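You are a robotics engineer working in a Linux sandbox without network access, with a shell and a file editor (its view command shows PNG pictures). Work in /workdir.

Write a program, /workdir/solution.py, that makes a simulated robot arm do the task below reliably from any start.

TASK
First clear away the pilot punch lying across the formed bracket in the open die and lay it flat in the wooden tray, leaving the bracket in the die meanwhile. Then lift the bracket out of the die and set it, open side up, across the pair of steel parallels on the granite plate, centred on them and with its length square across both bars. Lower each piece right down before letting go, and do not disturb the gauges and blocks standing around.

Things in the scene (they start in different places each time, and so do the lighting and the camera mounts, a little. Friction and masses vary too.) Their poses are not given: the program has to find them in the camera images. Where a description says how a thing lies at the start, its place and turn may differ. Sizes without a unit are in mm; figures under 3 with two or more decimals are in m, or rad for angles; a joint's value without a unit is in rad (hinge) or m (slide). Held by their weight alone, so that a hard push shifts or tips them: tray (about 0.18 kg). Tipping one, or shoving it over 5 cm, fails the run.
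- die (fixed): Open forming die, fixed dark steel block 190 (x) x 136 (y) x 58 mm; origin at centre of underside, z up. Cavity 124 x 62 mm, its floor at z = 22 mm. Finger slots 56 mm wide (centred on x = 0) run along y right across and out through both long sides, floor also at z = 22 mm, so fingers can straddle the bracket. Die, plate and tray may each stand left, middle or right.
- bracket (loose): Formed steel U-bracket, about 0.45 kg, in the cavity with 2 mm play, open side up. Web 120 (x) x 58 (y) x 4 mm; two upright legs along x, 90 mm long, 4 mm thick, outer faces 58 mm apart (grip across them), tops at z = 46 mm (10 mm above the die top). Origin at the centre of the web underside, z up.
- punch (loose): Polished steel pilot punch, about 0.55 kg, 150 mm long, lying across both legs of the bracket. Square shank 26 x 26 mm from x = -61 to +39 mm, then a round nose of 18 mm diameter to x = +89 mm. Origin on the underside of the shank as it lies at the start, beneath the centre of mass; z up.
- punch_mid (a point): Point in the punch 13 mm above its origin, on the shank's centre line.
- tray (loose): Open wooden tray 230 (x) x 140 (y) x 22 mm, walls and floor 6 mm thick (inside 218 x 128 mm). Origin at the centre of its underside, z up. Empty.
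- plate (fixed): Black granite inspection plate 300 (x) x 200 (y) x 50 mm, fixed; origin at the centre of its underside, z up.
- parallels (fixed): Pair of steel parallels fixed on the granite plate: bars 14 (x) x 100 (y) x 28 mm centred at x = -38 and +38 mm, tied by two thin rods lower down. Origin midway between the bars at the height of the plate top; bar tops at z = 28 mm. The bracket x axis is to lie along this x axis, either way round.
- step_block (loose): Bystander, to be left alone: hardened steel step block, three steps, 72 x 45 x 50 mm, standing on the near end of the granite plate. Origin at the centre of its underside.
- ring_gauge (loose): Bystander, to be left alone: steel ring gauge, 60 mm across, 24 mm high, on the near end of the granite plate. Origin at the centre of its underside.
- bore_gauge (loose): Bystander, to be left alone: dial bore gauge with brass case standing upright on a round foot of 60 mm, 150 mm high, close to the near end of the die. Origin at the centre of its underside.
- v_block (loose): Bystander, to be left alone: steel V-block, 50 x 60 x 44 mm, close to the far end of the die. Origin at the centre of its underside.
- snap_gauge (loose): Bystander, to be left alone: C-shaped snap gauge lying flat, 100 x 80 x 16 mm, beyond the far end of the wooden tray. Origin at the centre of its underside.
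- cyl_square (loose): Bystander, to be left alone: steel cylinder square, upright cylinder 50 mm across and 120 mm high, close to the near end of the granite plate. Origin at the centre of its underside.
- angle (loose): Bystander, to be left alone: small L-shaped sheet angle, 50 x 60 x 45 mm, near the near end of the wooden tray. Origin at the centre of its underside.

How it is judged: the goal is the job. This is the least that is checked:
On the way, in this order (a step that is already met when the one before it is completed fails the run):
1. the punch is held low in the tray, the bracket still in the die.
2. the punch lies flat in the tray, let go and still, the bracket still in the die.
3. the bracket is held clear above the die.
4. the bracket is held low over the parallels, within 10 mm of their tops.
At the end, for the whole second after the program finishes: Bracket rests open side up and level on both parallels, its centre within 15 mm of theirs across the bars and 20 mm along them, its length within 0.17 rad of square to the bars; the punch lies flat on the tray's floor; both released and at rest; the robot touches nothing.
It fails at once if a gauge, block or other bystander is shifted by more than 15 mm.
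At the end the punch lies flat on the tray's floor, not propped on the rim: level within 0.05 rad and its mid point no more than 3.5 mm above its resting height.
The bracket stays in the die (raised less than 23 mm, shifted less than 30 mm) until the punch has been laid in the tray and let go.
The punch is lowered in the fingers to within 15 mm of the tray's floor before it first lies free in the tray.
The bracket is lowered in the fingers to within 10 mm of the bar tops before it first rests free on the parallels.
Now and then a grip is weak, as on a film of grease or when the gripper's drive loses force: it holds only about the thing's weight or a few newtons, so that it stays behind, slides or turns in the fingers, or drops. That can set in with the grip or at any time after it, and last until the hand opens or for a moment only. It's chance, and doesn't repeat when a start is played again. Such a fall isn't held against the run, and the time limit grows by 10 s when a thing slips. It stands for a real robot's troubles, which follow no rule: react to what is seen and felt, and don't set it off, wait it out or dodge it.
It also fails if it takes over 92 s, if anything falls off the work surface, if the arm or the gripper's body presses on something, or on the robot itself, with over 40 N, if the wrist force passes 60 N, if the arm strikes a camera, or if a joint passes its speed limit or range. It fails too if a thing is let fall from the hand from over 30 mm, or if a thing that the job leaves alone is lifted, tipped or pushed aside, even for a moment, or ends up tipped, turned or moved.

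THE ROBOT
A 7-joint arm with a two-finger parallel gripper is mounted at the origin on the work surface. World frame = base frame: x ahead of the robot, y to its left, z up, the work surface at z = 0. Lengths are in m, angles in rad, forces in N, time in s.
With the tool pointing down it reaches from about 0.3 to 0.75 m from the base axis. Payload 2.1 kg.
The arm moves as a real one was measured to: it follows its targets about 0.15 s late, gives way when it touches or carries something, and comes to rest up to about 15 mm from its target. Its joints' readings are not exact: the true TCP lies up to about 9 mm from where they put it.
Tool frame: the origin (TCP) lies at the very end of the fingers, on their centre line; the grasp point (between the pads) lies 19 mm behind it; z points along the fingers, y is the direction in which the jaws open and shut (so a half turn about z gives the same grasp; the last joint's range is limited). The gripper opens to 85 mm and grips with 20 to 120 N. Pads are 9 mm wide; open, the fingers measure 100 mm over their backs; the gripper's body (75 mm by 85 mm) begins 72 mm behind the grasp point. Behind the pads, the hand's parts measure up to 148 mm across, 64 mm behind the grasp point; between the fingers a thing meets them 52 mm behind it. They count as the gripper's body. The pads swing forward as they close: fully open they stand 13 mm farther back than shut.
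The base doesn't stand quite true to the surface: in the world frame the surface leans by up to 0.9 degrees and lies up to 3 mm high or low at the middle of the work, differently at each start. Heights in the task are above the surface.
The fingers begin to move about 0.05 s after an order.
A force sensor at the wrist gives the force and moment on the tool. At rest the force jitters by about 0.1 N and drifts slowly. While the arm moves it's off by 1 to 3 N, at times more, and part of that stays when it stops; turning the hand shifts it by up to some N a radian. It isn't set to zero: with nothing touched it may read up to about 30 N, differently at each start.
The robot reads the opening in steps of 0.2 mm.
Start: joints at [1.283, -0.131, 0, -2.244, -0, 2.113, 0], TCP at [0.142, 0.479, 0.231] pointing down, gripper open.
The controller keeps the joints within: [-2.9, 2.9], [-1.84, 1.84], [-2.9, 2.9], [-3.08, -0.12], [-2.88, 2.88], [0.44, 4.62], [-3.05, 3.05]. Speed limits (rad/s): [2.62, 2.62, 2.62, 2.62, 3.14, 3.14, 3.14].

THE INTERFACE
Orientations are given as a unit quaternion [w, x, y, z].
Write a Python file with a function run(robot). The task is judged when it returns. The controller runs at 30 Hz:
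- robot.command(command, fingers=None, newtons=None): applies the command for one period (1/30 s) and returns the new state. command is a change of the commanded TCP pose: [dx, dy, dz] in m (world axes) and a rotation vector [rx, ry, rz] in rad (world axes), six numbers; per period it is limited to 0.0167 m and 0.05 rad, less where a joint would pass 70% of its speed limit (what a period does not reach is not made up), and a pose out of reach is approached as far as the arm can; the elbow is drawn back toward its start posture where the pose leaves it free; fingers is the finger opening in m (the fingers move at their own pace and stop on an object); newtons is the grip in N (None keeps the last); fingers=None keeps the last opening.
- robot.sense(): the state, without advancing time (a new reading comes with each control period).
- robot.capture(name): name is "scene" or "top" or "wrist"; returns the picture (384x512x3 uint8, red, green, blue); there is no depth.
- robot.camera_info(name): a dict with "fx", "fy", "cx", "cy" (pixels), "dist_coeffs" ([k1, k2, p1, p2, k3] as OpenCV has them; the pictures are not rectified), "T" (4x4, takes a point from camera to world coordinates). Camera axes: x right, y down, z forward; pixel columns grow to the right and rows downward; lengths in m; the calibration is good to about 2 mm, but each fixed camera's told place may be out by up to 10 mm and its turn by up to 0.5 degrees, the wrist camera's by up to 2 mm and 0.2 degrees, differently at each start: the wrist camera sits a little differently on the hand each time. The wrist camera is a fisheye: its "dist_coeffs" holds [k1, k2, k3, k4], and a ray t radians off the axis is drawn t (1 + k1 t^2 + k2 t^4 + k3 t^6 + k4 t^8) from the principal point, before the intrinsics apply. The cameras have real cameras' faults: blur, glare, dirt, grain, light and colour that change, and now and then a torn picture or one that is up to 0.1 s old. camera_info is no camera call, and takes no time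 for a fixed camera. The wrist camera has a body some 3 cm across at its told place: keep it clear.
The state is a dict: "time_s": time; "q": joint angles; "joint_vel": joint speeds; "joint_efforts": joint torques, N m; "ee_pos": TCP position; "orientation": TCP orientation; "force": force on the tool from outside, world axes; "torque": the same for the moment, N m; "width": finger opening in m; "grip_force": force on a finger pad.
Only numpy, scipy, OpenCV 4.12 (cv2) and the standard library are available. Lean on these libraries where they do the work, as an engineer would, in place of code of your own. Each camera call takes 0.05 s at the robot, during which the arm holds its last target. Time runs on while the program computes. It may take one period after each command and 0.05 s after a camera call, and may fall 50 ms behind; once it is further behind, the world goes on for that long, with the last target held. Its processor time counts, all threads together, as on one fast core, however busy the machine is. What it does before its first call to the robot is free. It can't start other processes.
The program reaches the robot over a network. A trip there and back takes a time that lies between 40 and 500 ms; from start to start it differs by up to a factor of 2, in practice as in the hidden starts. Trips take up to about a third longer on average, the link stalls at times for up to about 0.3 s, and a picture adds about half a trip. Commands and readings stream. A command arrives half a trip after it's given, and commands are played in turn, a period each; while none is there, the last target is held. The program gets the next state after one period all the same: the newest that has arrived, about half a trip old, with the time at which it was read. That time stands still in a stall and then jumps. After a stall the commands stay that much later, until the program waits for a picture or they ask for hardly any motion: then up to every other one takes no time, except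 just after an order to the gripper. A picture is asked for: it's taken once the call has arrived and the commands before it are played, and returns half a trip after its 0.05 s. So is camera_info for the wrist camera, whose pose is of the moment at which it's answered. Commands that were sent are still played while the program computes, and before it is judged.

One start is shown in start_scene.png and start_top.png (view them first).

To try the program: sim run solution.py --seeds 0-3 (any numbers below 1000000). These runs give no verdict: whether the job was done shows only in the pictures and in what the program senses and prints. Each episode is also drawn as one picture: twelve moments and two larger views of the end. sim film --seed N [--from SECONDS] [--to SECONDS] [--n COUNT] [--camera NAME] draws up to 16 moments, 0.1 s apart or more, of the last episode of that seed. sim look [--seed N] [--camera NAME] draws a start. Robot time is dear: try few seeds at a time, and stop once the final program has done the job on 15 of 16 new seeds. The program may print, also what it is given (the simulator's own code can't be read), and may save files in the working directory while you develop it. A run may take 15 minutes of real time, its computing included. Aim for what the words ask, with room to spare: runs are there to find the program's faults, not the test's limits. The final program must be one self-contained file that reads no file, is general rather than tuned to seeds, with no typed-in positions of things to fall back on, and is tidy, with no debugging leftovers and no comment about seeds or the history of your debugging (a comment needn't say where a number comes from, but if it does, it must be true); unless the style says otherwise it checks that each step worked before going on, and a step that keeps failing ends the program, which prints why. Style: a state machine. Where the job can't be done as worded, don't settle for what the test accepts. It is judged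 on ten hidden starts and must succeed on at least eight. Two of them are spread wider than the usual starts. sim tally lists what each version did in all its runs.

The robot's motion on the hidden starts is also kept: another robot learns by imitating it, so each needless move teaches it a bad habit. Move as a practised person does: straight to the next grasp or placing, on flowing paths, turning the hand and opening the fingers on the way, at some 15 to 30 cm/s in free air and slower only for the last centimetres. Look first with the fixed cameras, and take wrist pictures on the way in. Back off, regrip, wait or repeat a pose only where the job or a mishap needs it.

View /workdir/start_scene.png

View /workdir/start_top.png

```bash
cd /workdir; ls -la; sim --help; nproc; python3 -c "import cv2,scipy,numpy;print(cv2.__version__,scipy.__version__,numpy.__version__)"; file *.png
```

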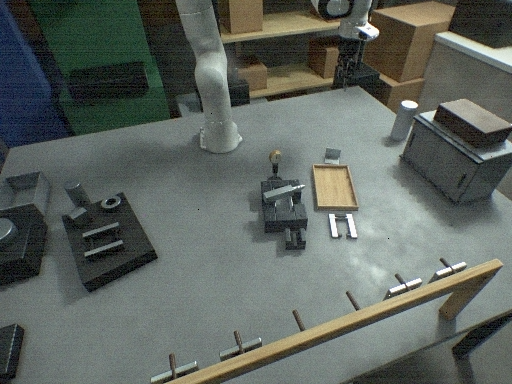

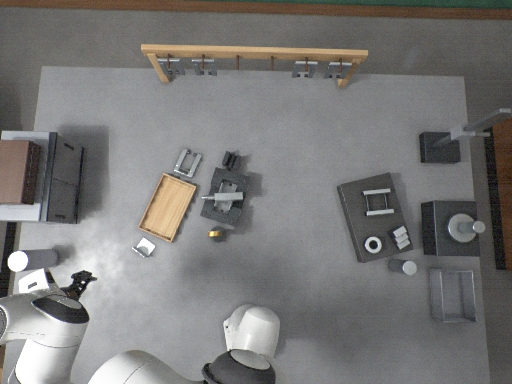

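```text
total 700
drwxr-xr-x  3 agent agent   4096 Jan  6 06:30 .
drwxr-xr-x 23 root  root    4096 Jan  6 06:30 ..
drwxr-xr-x  2 agent agent   4096 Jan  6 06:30 pics
-rw-r--r--  1 agent agent 392919 Jan  1  1970 start_scene.png
-rw-r--r--  1 agent agent 310820 Jan  1  1970 start_top.png
usage: sim [-h] {run,look,film,tally} ...

positional arguments:
  {run,look,film,tally}

options:
  -h, --help            show this help message and exit
4
4.12.0 1.16.1 2.3.5
bash: file: command not found
```

```bash
cd /workdir; sim run --help; sim look --help; sim film --help; sim tally --help; ls pics; python3 -c "import matplotlib; print(matplotlib.__version__)"; pip list 2>/dev/null
```

```text
usage: sim run [-h] [--seeds SEEDS] [--film] program

positional arguments:
  program

options:
  -h, --help     show this help message and exit
  --seeds SEEDS
  --film
usage: sim look [-h] [--seed SEED] [--camera CAMERA]

options:
  -h, --help       show this help message and exit
  --seed SEED
  --camera CAMERA
usage: sim film [-h] [--seed SEED] [--from START] [--to STOP] [--n N]
                [--camera CAMERA]

options:
  -h, --help       show this help message and exit
  --seed SEED
  --from START
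  --to STOP
  --n N
  --camera CAMERA
usage: sim tally [-h] [program]

positional arguments:
  program

options:
  -h, --help  show this help message and exit
Traceback (most recent call last):
  File "<string>", line 1, in <module>
    import matplotlib; print(matplotlib.__version__)
    ^^^^^^^^^^^^^^^^^
ModuleNotFoundError: No module named 'matplotlib'
```

```bash
cd /workdir; mkdir -p dev data; cat > dev/cap.py <<'E'
import numpy as np, cv2, pickle, time, os, glob
def run(robot):
    d={}
    n=len(glob.glob('/workdir/data/cap*.pkl'))
    d['s0']=robot.sense()
    for c in ['top','scene','wrist']:
        d[c]=[]
        for i in range(2):
            d[c].append(robot.capture(c)); print(c, robot.sense()['time_s'])
        d[c+'_info']=robot.camera_info(c)
    d['s1']=robot.sense()
    if n==0: print(d['s1'], d['top_info'], d['scene_info'], d['wrist_info'])
    pickle.dump(d,open('/workdir/data/cap%02d.pkl'%n,'wb'))
E
time sim run dev/cap.py --seeds 0-1; ls data pics
```

```text
seed 0: ran (2.06 s)
  peaks (forces smoothed over 0.04 s; joint_speed as a share of its limit): {'wrist_N': 0.05, 'joint_speed': 0.0}
  printed:
    top 0.0917
    top 0.2
    scene 0.35
    scene 0.475
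    wrist 0.575
    wrist 0.7
    {'time_s': 0.7417, 'q': array([ 1.28299878e+00, -1.31710714e-01,  1.35936440e-06, -2.24605169e+00,
           -2.72218280e-06,  2.11264297e+00, -1.01226553e-06]), 'joint_vel': array([-9.22871475e-05, -3.91510614e-03, -7.65181875e-04,  1.37748668e-03,
            7.02465874e-04,  3.21402195e-03,  2.99945113e-03]), 'joint_efforts': array([ -0.04969122, -26.64757194,  -0.23256238,  23.51967562,
             0.69620035,   2.46808451,   0.09467449]), 'ee_pos': array([0.14166591, 0.47857584, 0.2305385 ]), 'orientation': array([ 5.09046629e-04,  8.01198011e-01,  5.98398718e-01, -6.79469723e-04]), 'force': array([ 2.30867979,  4.26163284, -7.11307138]), 'torque': array([ 0.09997801, -0.13488249, -0.04497834]), 'grip_force': 0.0, 'width': 0.08536200000000001} {'fx': 314.88800000000003, 'fy': 314.472, 'cx': 253.708, 'cy': 192.716, 'dist_coeffs': array([-0.04968,  0.05976, -0.0006 ,  0.00123, -0.02101]), 'T': array([[-0.01016291, -0.98889518,  0.14826677,  0.30999192],
           [-0.99992539,  0.01105525,  0.00519556, -0.00930042],
           [-0.00677699, -0.14820291, -0.98893375,  1.20900508],
           [ 0.        ,  0.        ,  0.        ,  1.        ]])} {'fx': 310.208, 'fy': 309.77600000000007, 'cx': 262.17199999999997, 'cy': 195.292, 'dist_coeffs': array([0., 0., 0., 0., 0.]), 'T': array([[ 0.29202541,  0.69126937, -0.66095976,  1.12226175],
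           [ 0.95630439, -0.20074837,  0.21256057, -0.19972841],
           [ 0.01425001, -0.69415182, -0.71968757,  0.7949642 ],
           [ 0.        ,  0.        ,  0.        ,  1.        ]])} {'fx': 198.38400000000001, 'fy': 198.4864, 'cx': 254.6552, 'cy': 191.4264, 'dist_coeffs': array([-0.02317,  0.00144, -0.00121, -0.00016]), 'T': array([[-0.9590391 ,  0.27101284,  0.08243816,  0.1187445 ],
           [ 0.28327187,  0.91857885,  0.27562644,  0.39924044],
           [-0.00102765,  0.28768895, -0.95772335,  0.40163062],
           [ 0.        ,  0.        ,  0.        ,  1.        ]])}
seed 1: ran (2.04 s)
  peaks (forces smoothed over 0.04 s; joint_speed as a share of its limit): {'wrist_N': 0.04, 'joint_speed': 0.0}
  printed:
    top 0.1
    top 0.2167
    scene 0.3333
    scene 0.45
    wrist 0.5667
    wrist 0.6833
    {'time_s': 0.725, 'q': array([ 1.28299950e+00, -1.31700577e-01, -7.90240196e-07, -2.24603825e+00,
            1.35850445e-06,  2.11263627e+00,  1.21359184e-06]), 'joint_vel': array([ 4.42417872e-03,  1.80113043e-03, -2.06413092e-03, -1.63504618e-03,
           -7.30368621e-06,  3.95818685e-04, -2.48125083e-03]), 'joint_efforts': array([ -0.33110787, -26.32369537,  -0.49358009,  23.6202299 ,
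             0.64810497,   2.49583191,   0.09683925]), 'ee_pos': array([0.1416665 , 0.47857847, 0.23053902]), 'orientation': array([ 5.08551607e-04,  8.01199730e-01,  5.98396415e-01, -6.81962015e-04]), 'force': array([ 0.57658217, -4.1563964 , -2.09484751]), 'torque': array([-0.04533506,  0.01986977, -0.03877146]), 'grip_force': 0.0, 'width': 0.08536200000000001} {'fx': 314.88800000000003, 'fy': 314.472, 'cx': 253.708, 'cy': 192.716, 'dist_coeffs': array([-0.04968,  0.05976, -0.0006 ,  0.00123, -0.02101]), 'T': array([[-0.01988156, -0.98918599,  0.14531278,  0.30244995],
           [-0.99978749,  0.02046248,  0.002504  ,  0.01388381],
           [-0.00545038, -0.14523211, -0.9893826 ,  1.22632491],
           [ 0.        ,  0.        ,  0.        ,  1.        ]])} {'fx': 310.208, 'fy': 309.77600000000007, 'cx': 262.17199999999997, 'cy': 195.292, 'dist_coeffs': array([0., 0., 0., 0., 0.]), 'T': array([[ 0.32637167,  0.65656681, -0.68000115,  1.1358549 ],
           [ 0.94523074, -0.22325968,  0.23810495, -0.21271552],
           [ 0.00451497, -0.7204687 , -0.69347276,  0.7437999 ],
           [ 0.        ,  0.        ,  0.        ,  1.        ]])} {'fx': 198.38400000000001, 'fy': 198.4864, 'cx': 254.6552, 'cy': 191.4264, 'dist_coeffs': array([-0.02317,  0.00144, -0.00121, -0.00016]), 'T': array([[-0.95903911,  0.27101295,  0.08243765,  0.11874606],
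           [ 0.28327183,  0.9185793 ,  0.275625  ,  0.39924228],
           [-0.00102758,  0.28768742, -0.95772381,  0.40163116],
           [ 0.        ,  0.        ,  0.        ,  1.        ]])}
2 run
data:
cap00.pkl

pics:

real	0m6.228s
user	0m0.033s
sys	0m0.008s
```

```bash
cd /workdir; sim look --seed 2; sim look --seed 2 --camera wrist;  ls -la pics data . ; python3 -c "
import cv2,glob
for f in glob.glob('pics/*'): print(f, cv2.imread(f).shape)"
```

```text
picture: /workdir/pics/look_1.png
picture: /workdir/pics/look_2.png
.:
total 708
drwxr-xr-x  5 agent agent   4096 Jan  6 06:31 .
drwxr-xr-x 23 root  root    4096 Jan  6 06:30 ..
drwxr-xr-x  2 agent agent   4096 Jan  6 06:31 data
drwxr-xr-x  2 agent agent   4096 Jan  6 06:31 dev
drwxr-xr-x  2 agent agent   4096 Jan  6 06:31 pics
-rw-r--r--  1 agent agent 392919 Jan  1  1970 start_scene.png
-rw-r--r--  1 agent agent 310820 Jan  1  1970 start_top.png

data:
total 3468
drwxr-xr-x 2 agent agent    4096 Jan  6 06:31 .
drwxr-xr-x 5 agent agent    4096 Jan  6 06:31 ..
-rw-r--r-- 1 agent agent 3541483 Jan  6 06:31 cap00.pkl

pics:
total 508
drwxr-xr-x 2 agent agent   4096 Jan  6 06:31 .
drwxr-xr-x 5 agent agent   4096 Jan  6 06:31 ..
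-rw-r--r-- 1 agent agent 264492 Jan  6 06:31 look_1.png
-rw-r--r-- 1 agent agent 243853 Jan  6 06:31 look_2.png
pics/look_1.png (384, 512, 3)
pics/look_2.png (384, 512, 3)
```

```bash
cd /workdir; rm data/*; cat > dev/cap.py <<'E'
import numpy as np, cv2, pickle, time, os, glob
def run(robot):
    d={}
    for c in ['top','scene','wrist']:
        d[c]=[robot.capture(c) for i in range(1 if c=='wrist' else 2)]
        d[c+'_info']=robot.camera_info(c)
    d['s1']=robot.sense()
    k='%05d'%(int(abs(d['top_info']['T'][0,3])*1e7)%100000)
    print(k, d['s1']['time_s'])
    pickle.dump(d,open('/workdir/data/cap%s.pkl'%k,'wb'))
E
sim run dev/cap.py --seeds 0-15 | grep -A0 -E '^    [0-9]|^seed'; ls data
```

```text
seed 0: ran (1.94 s)
--
    99919 0.625
seed 1: ran (1.92 s)
--
    24499 0.6083
seed 2: ran (1.91 s)
--
    89068 0.5917
seed 3: ran (2.02 s)
--
    63888 0.6833
seed 4: ran (1.92 s)
--
    99300 0.6
seed 5: ran (1.92 s)
--
    95915 0.6
seed 6: ran (1.98 s)
--
    77189 0.6583
seed 7: ran (2.06 s)
--
    45173 0.7333
seed 8: ran (1.92 s)
--
    75558 0.6
seed 9: ran (1.92 s)
--
    46197 0.5917
seed 10: ran (1.91 s)
--
    90275 0.5917
seed 11: ran (1.91 s)
--
    68883 0.5917
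seed 12: ran (2.02 s)
--
    47804 0.6917
seed 13: ran (1.92 s)
--
    42995 0.6083
seed 14: ran (1.91 s)
--
    14020 0.5917
seed 15: ran (1.91 s)
--
    56130 0.5917
cap14020.pkl
cap24499.pkl
cap42995.pkl
cap45173.pkl
cap46197.pkl
cap47804.pkl
cap56130.pkl
cap63888.pkl
cap68883.pkl
cap75558.pkl
cap77189.pkl
cap89068.pkl
cap90275.pkl
cap95915.pkl
cap99300.pkl
cap99919.pkl
```

```bash
cd /workdir; i=0; for k in 99919 24499 89068 63888 99300 95915 77189 45173 75558 46197 90275 68883 47804 42995 14020 56130; do mv data/cap$k.pkl data/s$i.pkl; i=$((i+1)); done
cat > dev/m.py <<'E'
import pickle,cv2,numpy as np
D=[pickle.load(open(f'data/s{i}.pkl','rb')) for i in range(16)]
for c in ['top','scene','wrist']:
  for h in range(2):
    ims=[d[c][0][:,:,::-1] for d in D[h*8:h*8+8]]+[np.zeros((384,512,3),np.uint8)]
    cv2.imwrite(f'pics/m_{c}{h}.png',np.vstack([np.hstack(ims[r*3:r*3+3]) for r in range(3)]))
for d in D: print(d['top_info']['T'][:3,3].round(3),d['scene_info']['T'][:3,3].round(3))
E
python3 dev/m.py
```

View /workdir/pics/m_top0.png

View /workdir/pics/m_top1.png

View /workdir/pics/m_scene0.png

View /workdir/pics/m_wrist0.png

```text
[ 0.31  -0.009  1.209] [ 1.122 -0.2    0.795]
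[0.302 0.014 1.226] [ 1.136 -0.213  0.744]
[0.299 0.015 1.233] [ 1.138 -0.192  0.775]
[0.296 0.006 1.229] [ 1.129 -0.202  0.784]
[0.3   0.002 1.23 ] [ 1.145 -0.172  0.778]
[0.3   0.008 1.214] [ 1.131 -0.213  0.775]
[ 0.338 -0.005  1.224] [ 1.133 -0.198  0.781]
[ 0.275 -0.013  1.209] [ 1.11  -0.216  0.756]
[0.328 0.02  1.224] [ 1.162 -0.191  0.749]
[0.315 0.02  1.232] [ 1.135 -0.18   0.759]
[ 0.339 -0.008  1.238] [ 1.133 -0.189  0.771]
[0.287 0.009 1.233] [ 1.112 -0.172  0.778]
[0.295 0.027 1.217] [ 1.12  -0.178  0.795]
[0.334 0.005 1.236] [ 1.151 -0.192  0.775]
[0.311 0.022 1.223] [ 1.134 -0.196  0.777]
[2.96e-01 1.00e-03 1.23e+00] [ 1.121 -0.226  0.758]
```

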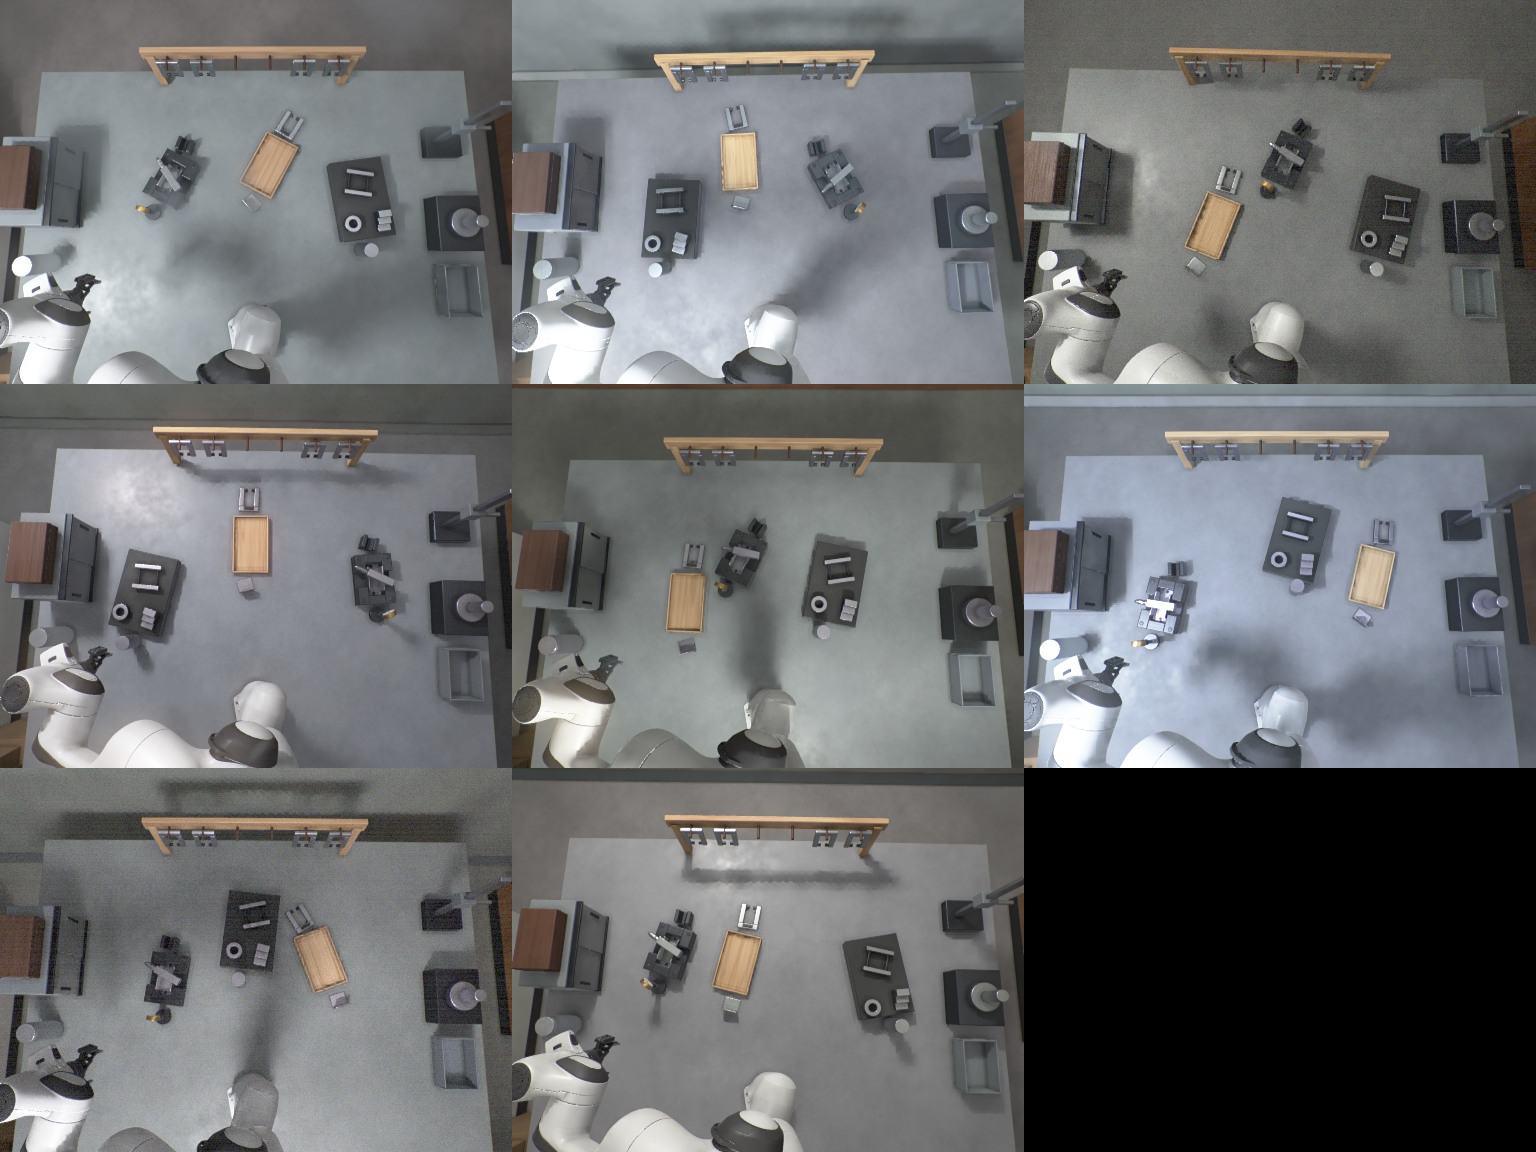

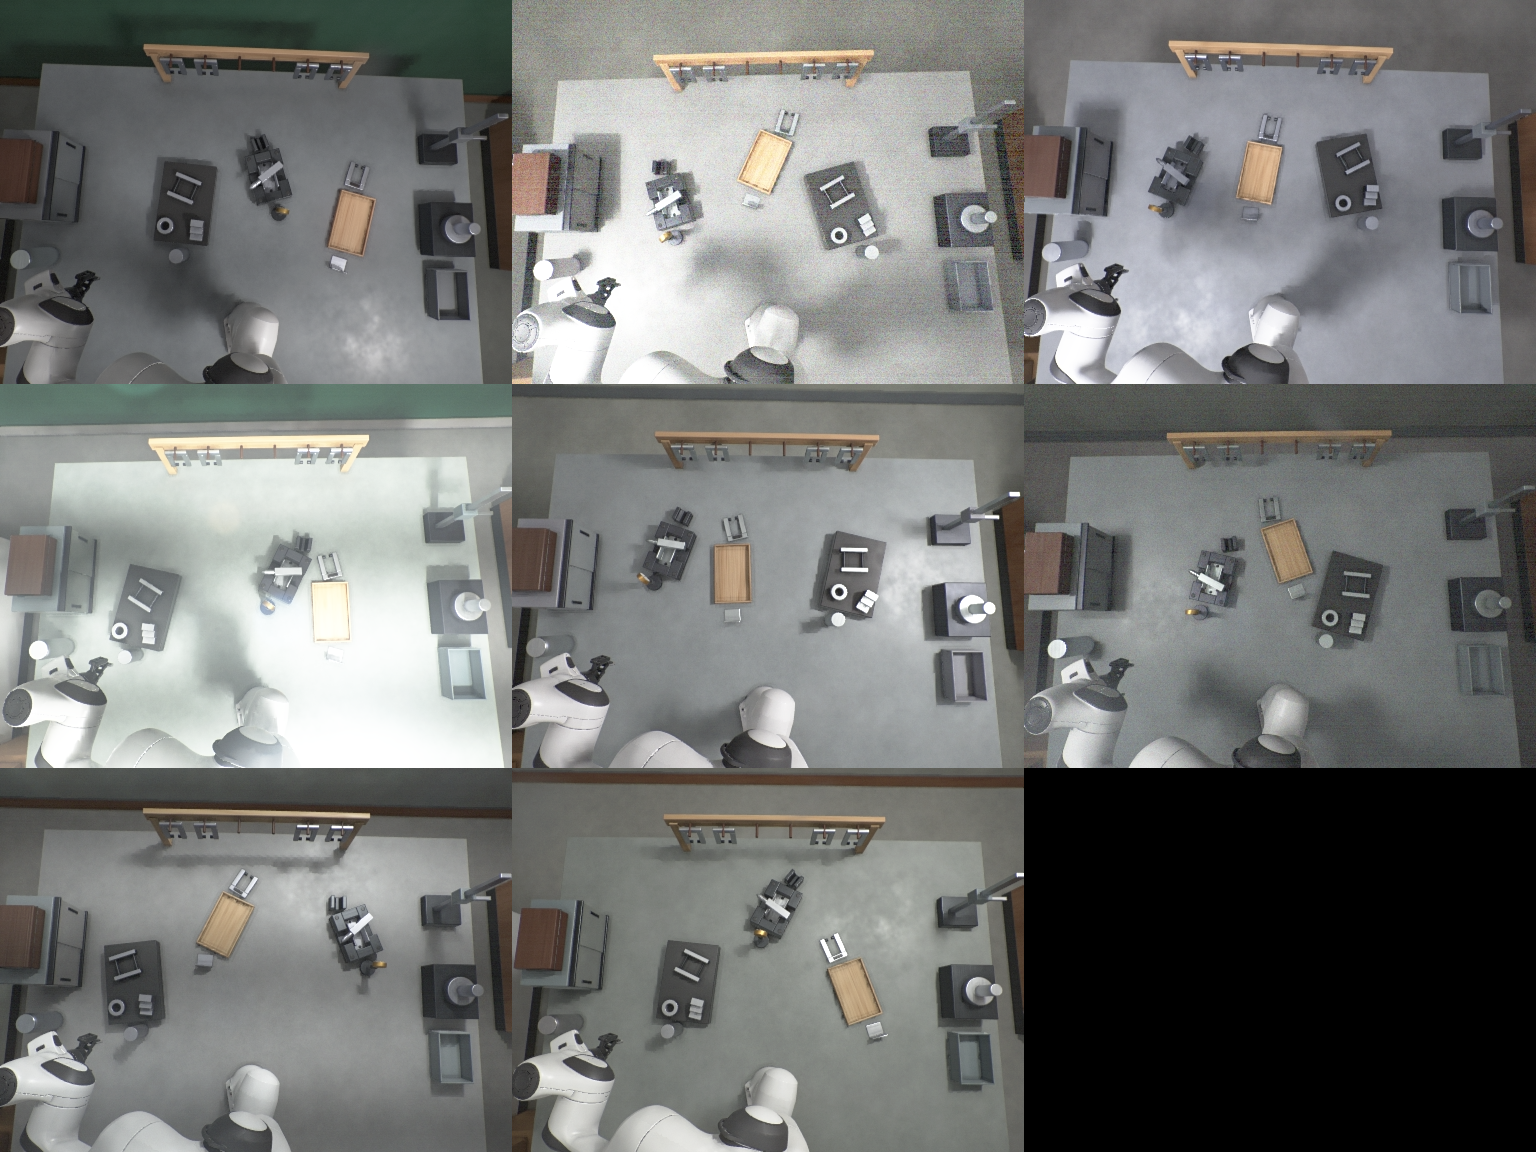

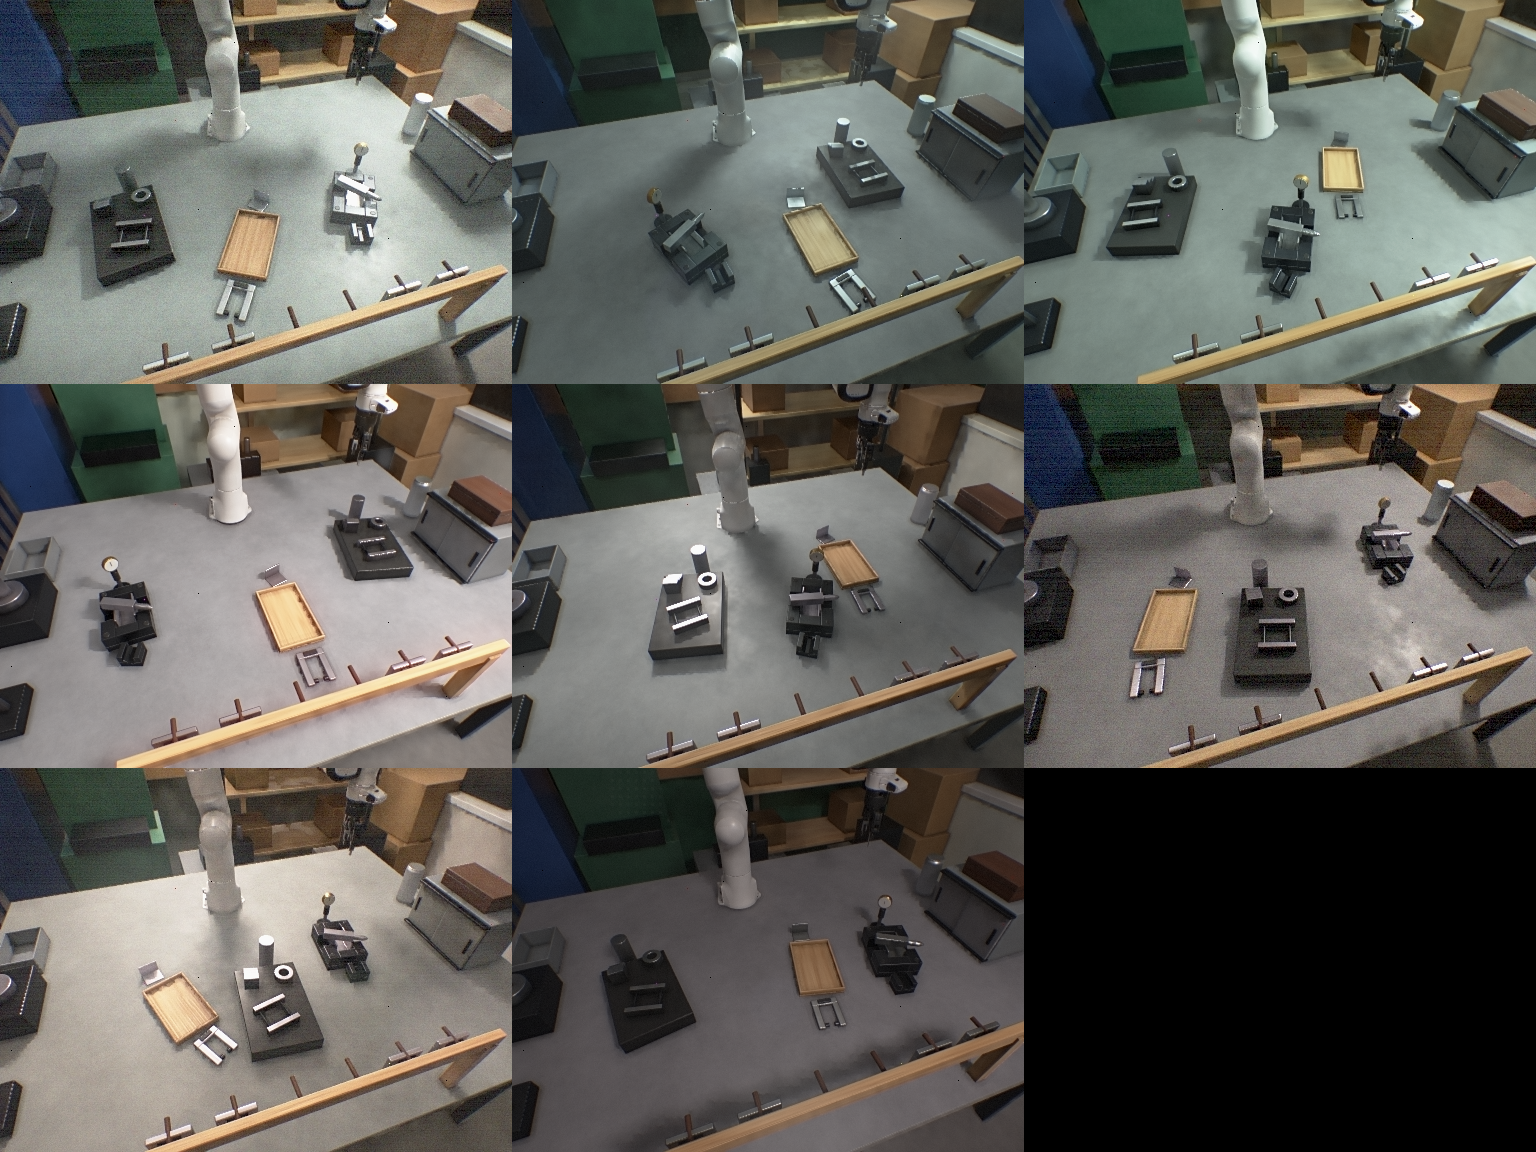

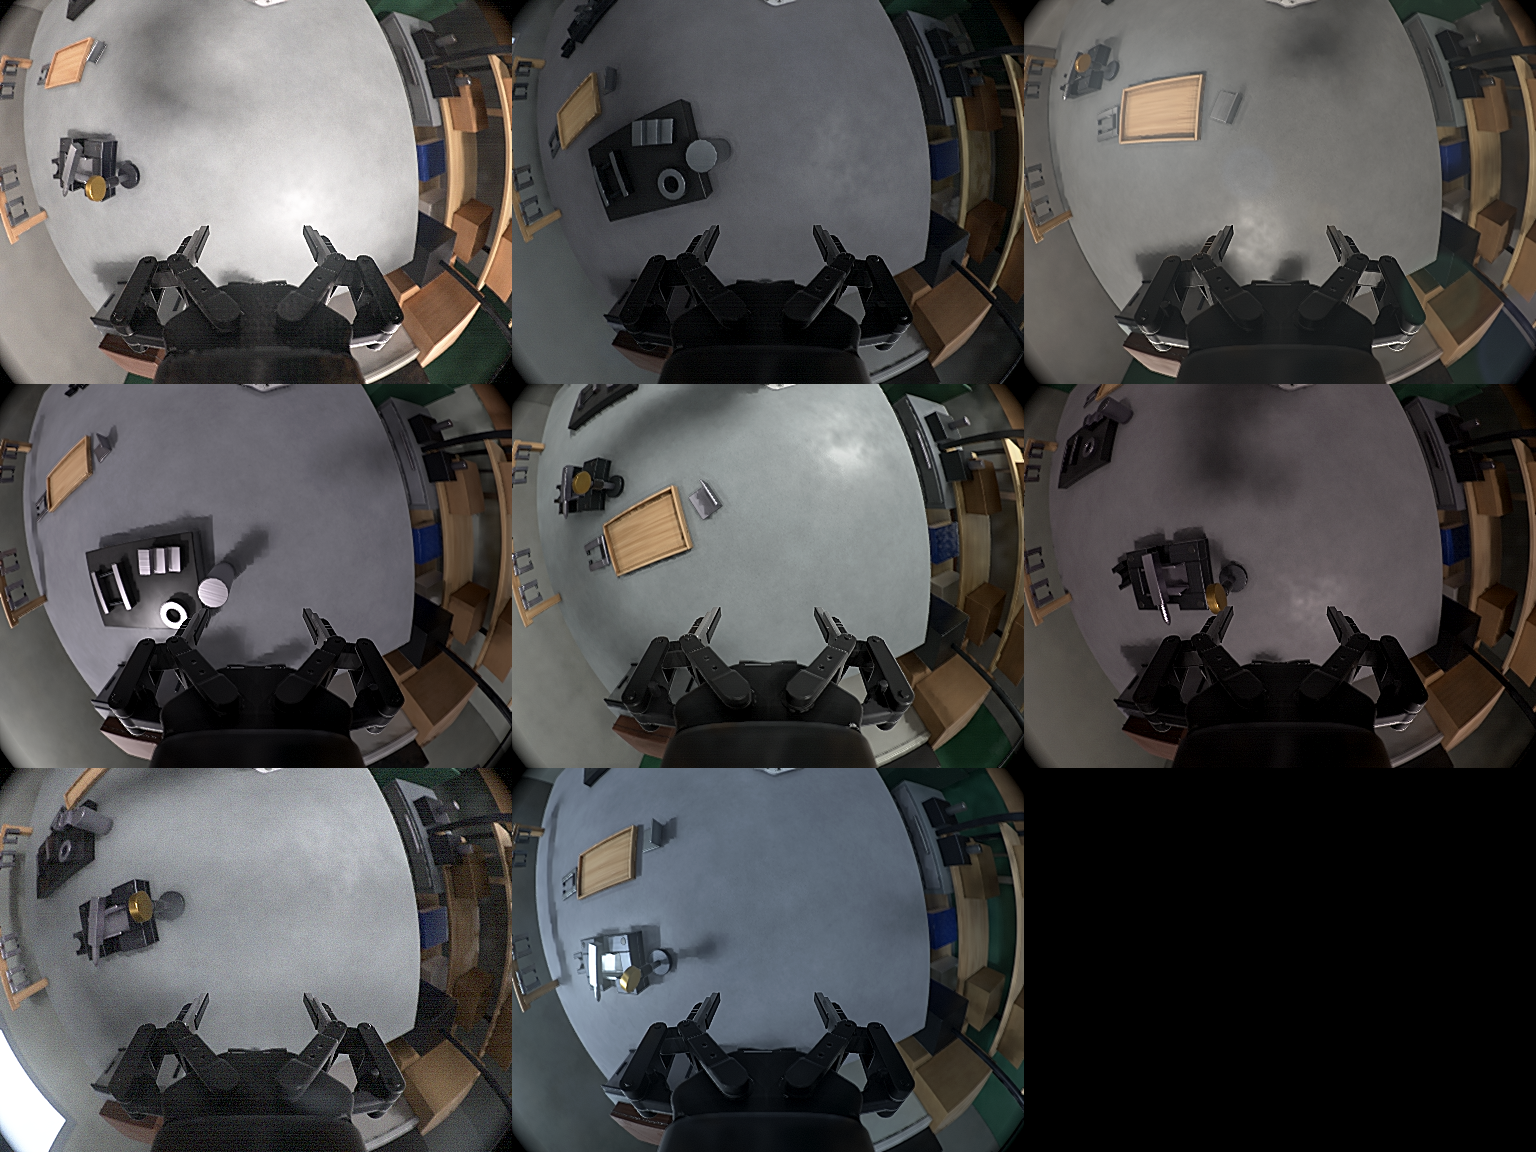

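```bash
cd /workdir; cat > dev/m.py <<'E'
import pickle,cv2,numpy as np
D=[pickle.load(open(f'data/s{i}.pkl','rb')) for i in range(16)]
def rect(img,info,z,res=0.002,x=(0.2,0.85),y=(-0.65,0.65)):
    X,Y=np.meshgrid(np.arange(x[1],x[0],-res),np.arange(y[1],y[0],-res),indexing='ij')
    P=np.stack([X,Y,np.full_like(X,z)],-1).reshape(-1,3)
    T=info['T']; Pc=(P-T[:3,3])@T[:3,:3]
    K=np.array([[info['fx'],0,info['cx']],[0,info['fy'],info['cy']],[0,0,1]])
    uv=cv2.projectPoints(Pc,np.zeros(3),np.zeros(3),K,info['dist_coeffs'])[0].reshape(*X.shape,2).astype(np.float32)
    return cv2.remap(img,uv[...,0],uv[...,1],cv2.INTER_CUBIC)
rows=[]
for i in [0,3,11,6]:
    d=D[i]
    rows.append(np.hstack([rect(d[c][0],d[c+'_info'],0.058,0.0015,(0.25,0.8),(-0.6,0.6)) for c in ['top','scene']]))
cv2.imwrite('pics/r.png',np.vstack(rows)[:,:,::-1])
E
python3 dev/m.py
```

View /workdir/pics/r.png

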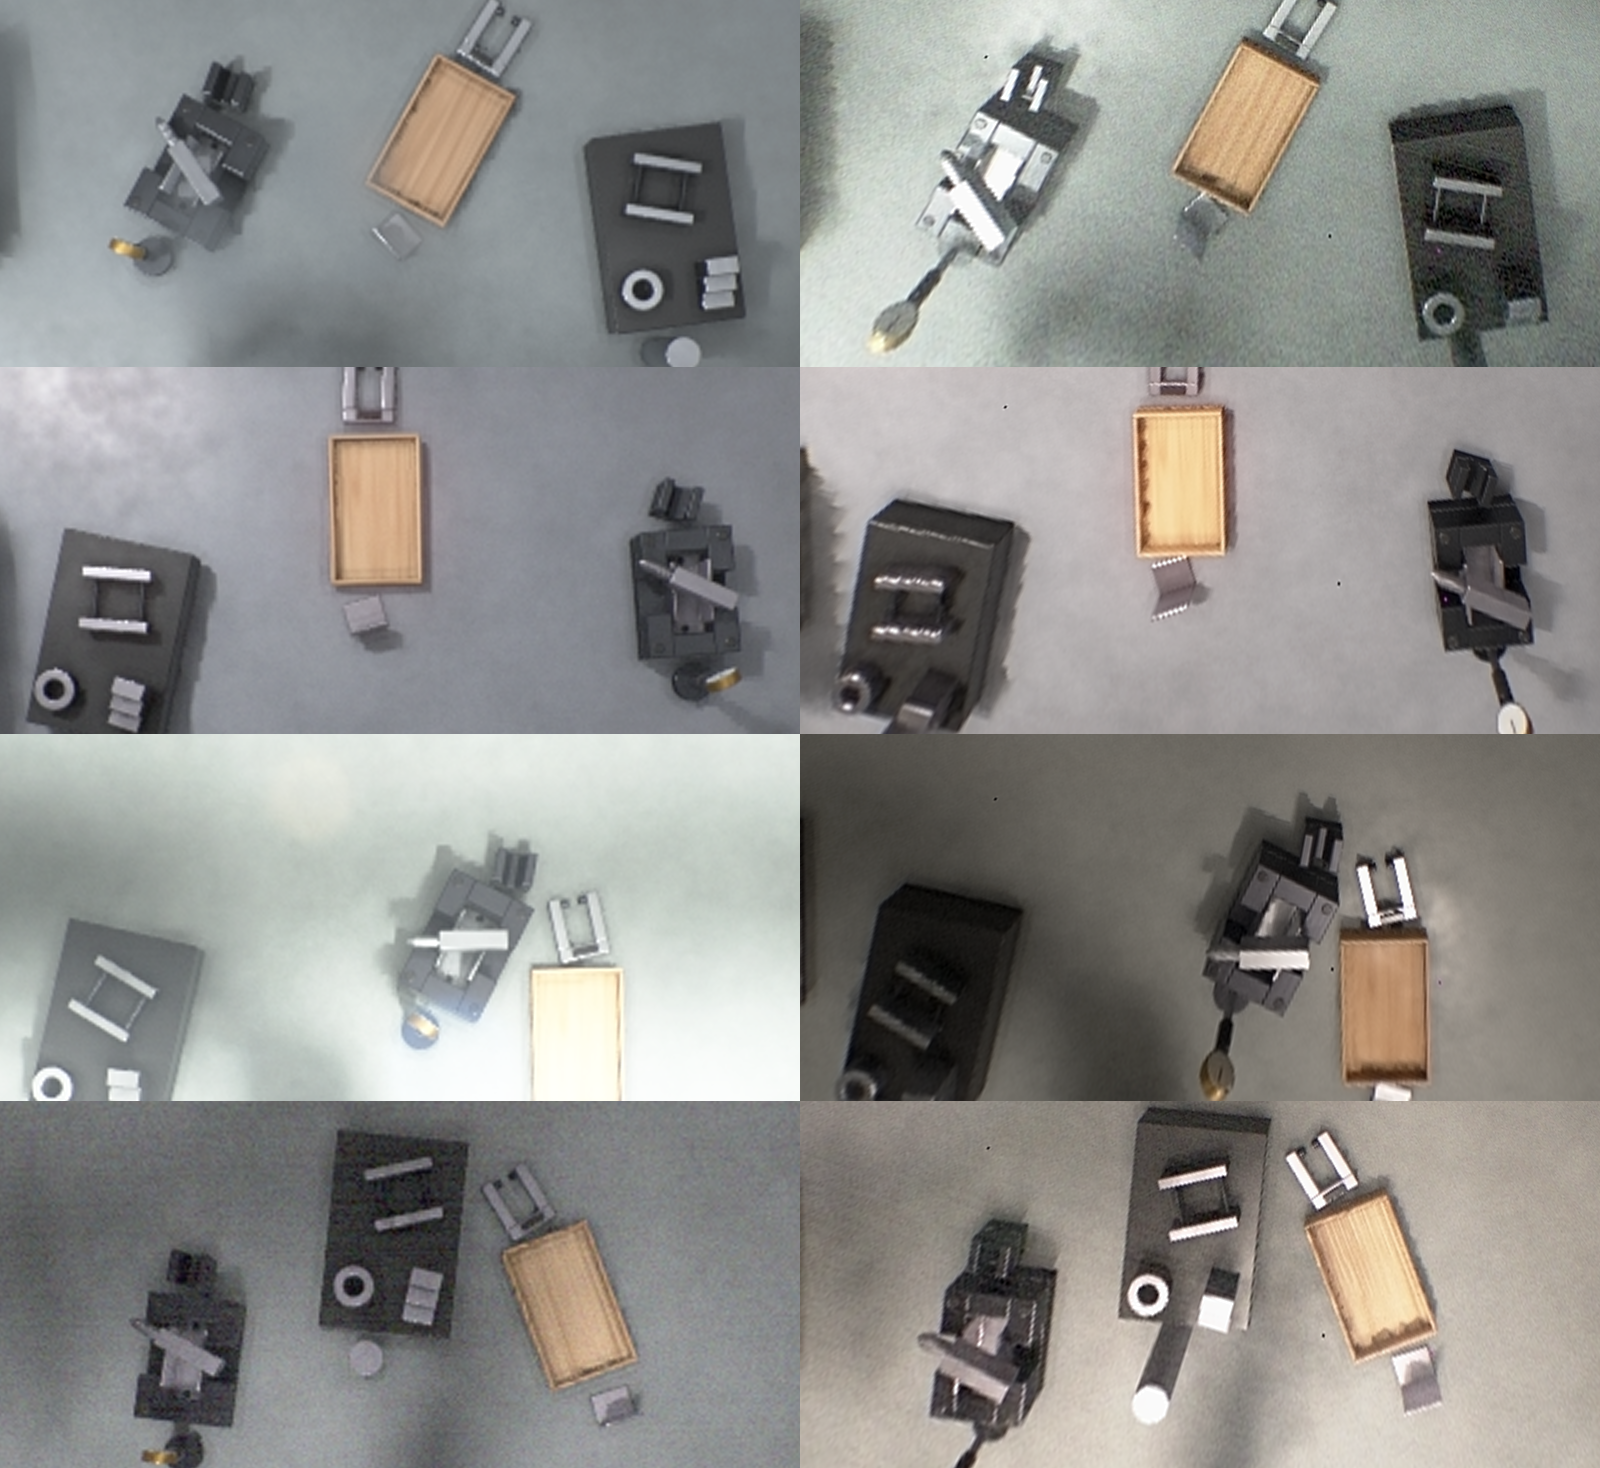

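```bash
cd /workdir; cat > dev/v0.py <<'E'
import numpy as np, cv2
from scipy.spatial.transform import Rotation as Rot
class View:
    def __init__(s,img,info,T=None,fisheye=False):
        s.img=img; s.T=info['T'] if T is None else T; s.fisheye=fisheye
        s.K=np.array([[info['fx'],0,info['cx']],[0,info['fy'],info['cy']],[0,0,1]]); s.D=np.asarray(info['dist_coeffs'],float)
        s.log=np.log(cv2.cvtColor(img,cv2.COLOR_RGB2GRAY).astype(np.float32)+20)
    def plan(s,src,centre,half,res):
        n=np.round(2*np.array(half)/res).astype(int)+1
        o=np.array(centre,float)-[res*(n[0]-1)/2,res*(n[1]-1)/2,0]
        H=s.T[:3,:3].T@np.column_stack([[res,0,0],[0,res,0],o-s.T[:3,3]])
        lib=cv2.fisheye if s.fisheye else cv2
        mx,my=lib.initUndistortRectifyMap(s.K,s.D,np.linalg.inv(H),np.eye(3),(int(n[0]),int(n[1])),cv2.CV_32FC1)
        return cv2.remap(src,mx,my,cv2.INTER_LINEAR,borderMode=cv2.BORDER_REPLICATE),o
    def project(s,P):
        Pc=(P-s.T[:3,3])@s.T[:3,:3]
        lib=cv2.fisheye if s.fisheye else cv2
        return lib.projectPoints(Pc.reshape(-1,1,3),np.zeros(3),np.zeros(3),s.K,s.D)[0].reshape(*P.shape[:-1],2)
def rect(x0,x1,y0,y1): return [(x0,y0),(x1,y0),(x1,y1),(x0,y1)]
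DIE=[[(sx*x,y) for x,y in [(28,-68),(95,-68),(95,68),(28,68),(28,31),(62,31),(62,-31),(28,-31)]] for sx in(1,-1)]
PLATE=[rect(-150,150,-100,100)]
TRAY=[rect(-115,115,-70,70)]
BARS=[rect(-45,-31,-50,50),rect(31,45,-50,50)]
PUNCH=[[(-61,-13),(39,-13),(39,-9),(89,-9),(89,9),(39,9),(39,13),(-61,13)]]
def field(g,sig=0.8):
    g=cv2.GaussianBlur(g,(0,0),sig)
    gx=cv2.Sobel(g,cv2.CV_32F,1,0)/8; gy=cv2.Sobel(g,cv2.CV_32F,0,1)/8
    m2=gx*gx+gy*gy
    e=(3*np.sqrt(np.median(m2)))**2+0.02**2
    return np.dstack([gx*gx-gy*gy,2*gx*gy])/(m2+e)[...,None]
def template(polys,yaw,res,r):
    c,s=np.cos(yaw),np.sin(yaw); R=np.array([[c,-s],[s,c]])
    m=np.zeros((2*r+1,2*r+1),np.uint8)
    cv2.fillPoly(m,[np.round((np.array(p)@R.T/1000/res+r)*16).astype(np.int32) for p in polys],255,cv2.LINE_AA,4)
    m=m.astype(np.float32)/255
    g=cv2.GaussianBlur(m,(0,0),0.6)
    gx=cv2.Sobel(g,cv2.CV_32F,1,0); gy=cv2.Sobel(g,cv2.CV_32F,0,1)
    mag=np.hypot(gx,gy)
    return np.dstack([gx*gx-gy*gy,2*gx*gy])/(mag+1e-6)[...,None]/mag.sum()
def scores(v,polys,centre,half,res,yaws,src=None):
    r=int(max(np.hypot(*np.array(p).T).max() for p in polys)/1000/res)+3
    g,o=v.plan(v.log if src is None else src,centre,np.array(half)+r*res,res)
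    f=field(g)
    return np.array([cv2.matchTemplate(f,template(polys,a,res,r),cv2.TM_CCORR) for a in yaws]),o+[r*res,r*res,0]
def peaks(S,o,res,yaws,n=2,d=0.08):
    S=S.copy();out=[]
    for _ in range(n):
        k,j,i=np.unravel_index(S.argmax(),S.shape); out.append((o[0]+i*res,o[1]+j*res,yaws[k],S[k,j,i]))
        w=int(d/res); S[:,max(0,j-w):j+w,max(0,i-w):i+w]=-1
    return np.array(out)
if __name__=='__main__':
  import pickle,time
  cv2.setNumThreads(1)
  np.set_printoptions(precision=3,suppress=True,linewidth=200)
  for i in range(16):
    d=pickle.load(open(f'data/s{i}.pkl','rb'))
    V=[View(d[c][0],d[c+'_info']) for c in['top','scene']]
    print(i)
    for nm,p,z in [('die',DIE,.058),('plate',PLATE,.05),('tray',TRAY,.022),('bars',BARS,.078)]:
      t=time.time();o_=[]
      for v in V:
        yaws=np.radians(np.arange(-90,90,4.))
        S,o=scores(v,p,(.5,0,z),(.28,.58),.004,yaws)
        pk=peaks(S,o,.004,yaws); o_.append(f'{pk[0]} 2nd {pk[1,3]:.2f}')
      print('  ',nm,*o_,'%.2f'%(time.time()-t))
E
python3 dev/v0.py
```

```text
0
   die [ 0.38  -0.4   -1.431  0.317] 2nd 0.30 [ 0.536 -0.368  0.105  0.356] 2nd 0.33 0.53
   plate [ 0.46  -0.4    0.105  0.735] 2nd 0.35 [ 0.444 -0.408  0.175  0.621] 2nd 0.38 0.61
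   tray [ 0.604 -0.076 -0.524  0.557] 2nd 0.55 [ 0.376 -0.388  0.105  0.444] 2nd 0.44 0.54
   bars [ 0.516 -0.388 -0.175  0.822] 2nd 0.46 [ 0.5   -0.392 -0.175  0.76 ] 2nd 0.51 0.51
1
   die [ 0.528 -0.252  0.454  0.366] 2nd 0.30 [ 0.5    0.372 -0.035  0.327] 2nd 0.29 0.52
   plate [ 0.388  0.376 -0.035  0.63 ] 2nd 0.33 [ 0.4    0.36  -0.035  0.51 ] 2nd 0.36 0.61
   tray [0.608 0.12  0.035 0.648] 2nd 0.53 [0.648 0.092 0.035 0.65 ] 2nd 0.59 0.52
   bars [0.452 0.376 0.035 0.847] 2nd 0.48 [0.468 0.36  0.035 0.808] 2nd 0.54 0.46
2
   die [ 0.616 -0.032 -0.384  0.472] 2nd 0.29 [ 0.612 -0.028 -0.384  0.394] 2nd 0.37 0.53
   plate [ 0.396 -0.408 -0.314  0.653] 2nd 0.35 [ 0.396 -0.4   -0.244  0.513] 2nd 0.50 0.58
   tray [ 0.356  0.228 -0.314  0.602] 2nd 0.53 [ 0.352  0.248 -0.384  0.701] 2nd 0.61 0.50
   bars [ 0.432 -0.444 -0.105  0.764] 2nd 0.59 [ 0.432 -0.436 -0.105  0.791] 2nd 0.70 0.50
3
   die [0.468 0.424 1.361 0.357] 2nd 0.34 [ 0.472 -0.424  0.105  0.465] 2nd 0.33 0.52
   plate [ 0.392  0.44  -0.244  0.613] 2nd 0.36 [ 0.44   0.42  -0.244  0.474] 2nd 0.34 0.60
   tray [ 0.584  0.024 -0.035  0.686] 2nd 0.63 [0.612 0.032 0.035 0.657] 2nd 0.63 0.51
   bars [ 0.448  0.424 -0.105  0.809] 2nd 0.60 [ 0.46   0.42  -0.035  0.822] 2nd 0.66 0.48
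4
   die [ 0.552  0.112 -0.454  0.387] 2nd 0.32 [ 0.548  0.12  -0.384  0.516] 2nd 0.39 0.48
   plate [ 0.456 -0.24  -0.175  0.726] 2nd 0.41 [ 0.452 -0.252 -0.175  0.674] 2nd 0.50 0.57
   tray [ 0.436 -0.204 -0.175  0.499] 2nd 0.47 [ 0.376  0.324 -0.035  0.613] 2nd 0.55 0.53
   bars [ 0.504 -0.256  0.175  0.81 ] 2nd 0.56 [ 0.5   -0.26   0.175  0.775] 2nd 0.54 0.45
5
   die [ 0.372  0.436 -0.244  0.454] 2nd 0.37 [ 0.364  0.432 -0.175  0.387] 2nd 0.35 0.45
   plate [ 0.616 -0.076 -0.314  0.741] 2nd 0.34 [ 0.62  -0.08  -0.244  0.539] 2nd 0.42 0.57
   tray [ 0.7   -0.116  1.292  0.6  ] 2nd 0.57 [ 0.48  -0.368 -0.244  0.542] 2nd 0.51 0.50
   bars [ 0.66  -0.076 -0.244  0.784] 2nd 0.52 [ 0.664 -0.08  -0.244  0.733] 2nd 0.63 0.46
6
   die [0.524 0.016 1.501 0.381] 2nd 0.36 [ 0.416  0.324 -0.105  0.411] 2nd 0.34 0.51
   plate [ 0.604  0.012 -0.105  0.762] 2nd 0.35 [ 0.604  0.012 -0.105  0.618] 2nd 0.47 0.57
   tray [ 0.572 -0.016 -0.105  0.444] 2nd 0.44 [ 0.508 -0.268  0.314  0.633] 2nd 0.47 0.55
   bars [ 0.656 -0.004  0.244  0.812] 2nd 0.40 [ 0.66  -0.     0.244  0.777] 2nd 0.58 0.48
7
   die [ 0.512  0.392 -0.244  0.357] 2nd 0.32 [ 0.504  0.404 -0.244  0.425] 2nd 0.37 0.52
   plate [ 0.432 -0.392  0.175  0.761] 2nd 0.39 [ 0.432 -0.396  0.175  0.711] 2nd 0.44 0.58
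   tray [ 0.456  0.128 -0.175  0.678] 2nd 0.52 [ 0.468  0.136 -0.244  0.64 ] 2nd 0.43 0.55
   bars [ 0.484 -0.392 -0.175  0.798] 2nd 0.49 [ 0.48  -0.384 -0.175  0.808] 2nd 0.50 0.49
8
   die [0.512 0.232 1.501 0.371] 2nd 0.36 [ 0.548  0.252 -0.105  0.39 ] 2nd 0.37 0.51
   plate [ 0.436  0.244 -0.105  0.749] 2nd 0.38 [ 0.492  0.228 -0.105  0.604] 2nd 0.44 0.58
   tray [ 0.38  -0.38  -0.244  0.622] 2nd 0.60 [ 0.408 -0.384 -0.244  0.737] 2nd 0.59 0.54
   bars [ 0.488  0.244 -0.384  0.824] 2nd 0.52 [ 0.504  0.24  -0.384  0.791] 2nd 0.52 0.48
9
   die [0.468 0.376 0.244 0.366] 2nd 0.31 [0.456 0.376 0.314 0.496] 2nd 0.38 0.52
   plate [ 0.44  -0.272  0.244  0.667] 2nd 0.28 [ 0.428 -0.276  0.244  0.725] 2nd 0.42 0.58
   tray [ 0.528 -0.28  -1.292  0.53 ] 2nd 0.52 [ 0.632 -0.008 -0.384  0.607] 2nd 0.49 0.52
   bars [ 0.488 -0.26   0.454  0.773] 2nd 0.42 [ 0.476 -0.26   0.524  0.791] 2nd 0.59 0.48
10
   die [ 0.608 -0.256 -1.361  0.37 ] 2nd 0.32 [ 0.516  0.404 -0.384  0.428] 2nd 0.37 0.50
   plate [ 0.536 -0.272  0.175  0.776] 2nd 0.36 [ 0.54  -0.272  0.175  0.646] 2nd 0.39 0.60
   tray [ 0.536  0.056 -0.175  0.556] 2nd 0.55 [ 0.568  0.064 -0.175  0.643] 2nd 0.46 0.52
   bars [ 0.596 -0.284  0.524  0.813] 2nd 0.46 [ 0.6   -0.276  0.524  0.807] 2nd 0.58 0.51
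11
   die [ 0.484 -0.096 -0.454  0.388] 2nd 0.31 [ 0.492 -0.104 -0.454  0.356] 2nd 0.29 0.51
   plate [ 0.36   0.432 -0.175  0.561] 2nd 0.27 [ 0.408  0.404 -0.244  0.576] 2nd 0.44 0.58
   tray [0.436 0.412 1.361 0.51 ] 2nd 0.41 [0.464 0.408 1.361 0.556] 2nd 0.52 0.53
   bars [ 0.4    0.424 -0.524  0.827] 2nd 0.46 [ 0.416  0.416 -0.524  0.841] 2nd 0.51 0.48
12
   die [ 0.58   0.372 -0.314  0.316] 2nd 0.30 [ 0.588  0.36  -0.314  0.427] 2nd 0.35 0.50
   plate [ 0.492 -0.332 -0.244  0.572] 2nd 0.31 [ 0.524 -0.336 -0.175  0.587] 2nd 0.33 0.61
   tray [0.492 0.144 0.035 0.619] 2nd 0.54 [0.52  0.128 0.035 0.635] 2nd 0.51 0.52
   bars [ 0.54  -0.328 -0.035  0.796] 2nd 0.51 [ 0.548 -0.328 -0.035  0.827] 2nd 0.64 0.50
13
   die [ 0.48   0.264 -0.244  0.368] 2nd 0.35 [ 0.472  0.256 -0.244  0.395] 2nd 0.38 0.52
   plate [ 0.408 -0.248 -0.314  0.756] 2nd 0.31 [ 0.4   -0.252 -0.314  0.768] 2nd 0.44 0.61
   tray [ 0.484 -0.292  1.292  0.606] 2nd 0.53 [ 0.592 -0.032  0.314  0.747] 2nd 0.64 0.54
   bars [ 0.448 -0.276 -0.105  0.789] 2nd 0.42 [ 0.44  -0.28  -0.105  0.809] 2nd 0.62 0.52
14
   die [ 0.576 -0.384  0.384  0.463] 2nd 0.27 [ 0.576 -0.384  0.384  0.509] 2nd 0.27 0.52
   plate [0.364 0.452 0.105 0.696] 2nd 0.33 [0.376 0.452 0.175 0.408] 2nd 0.38 0.61
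   tray [ 0.448  0.48  -1.431  0.573] 2nd 0.50 [ 0.564 -0.388  0.384  0.588] 2nd 0.43 0.54
   bars [0.428 0.48  0.314 0.786] 2nd 0.48 [0.432 0.472 0.314 0.667] 2nd 0.48 0.49
15
   die [ 0.676 -0.012 -0.454  0.435] 2nd 0.31 [ 0.684 -0.016 -0.454  0.438] 2nd 0.33 0.49
   plate [ 0.384  0.316 -0.105  0.711] 2nd 0.38 [ 0.424  0.3   -0.105  0.519] 2nd 0.42 0.55
   tray [ 0.344 -0.308  0.314  0.581] 2nd 0.55 [ 0.672 -0.012 -0.454  0.609] 2nd 0.60 0.55
   bars [ 0.444  0.3   -0.454  0.839] 2nd 0.59 [ 0.448  0.296 -0.454  0.889] 2nd 0.48 0.53
```

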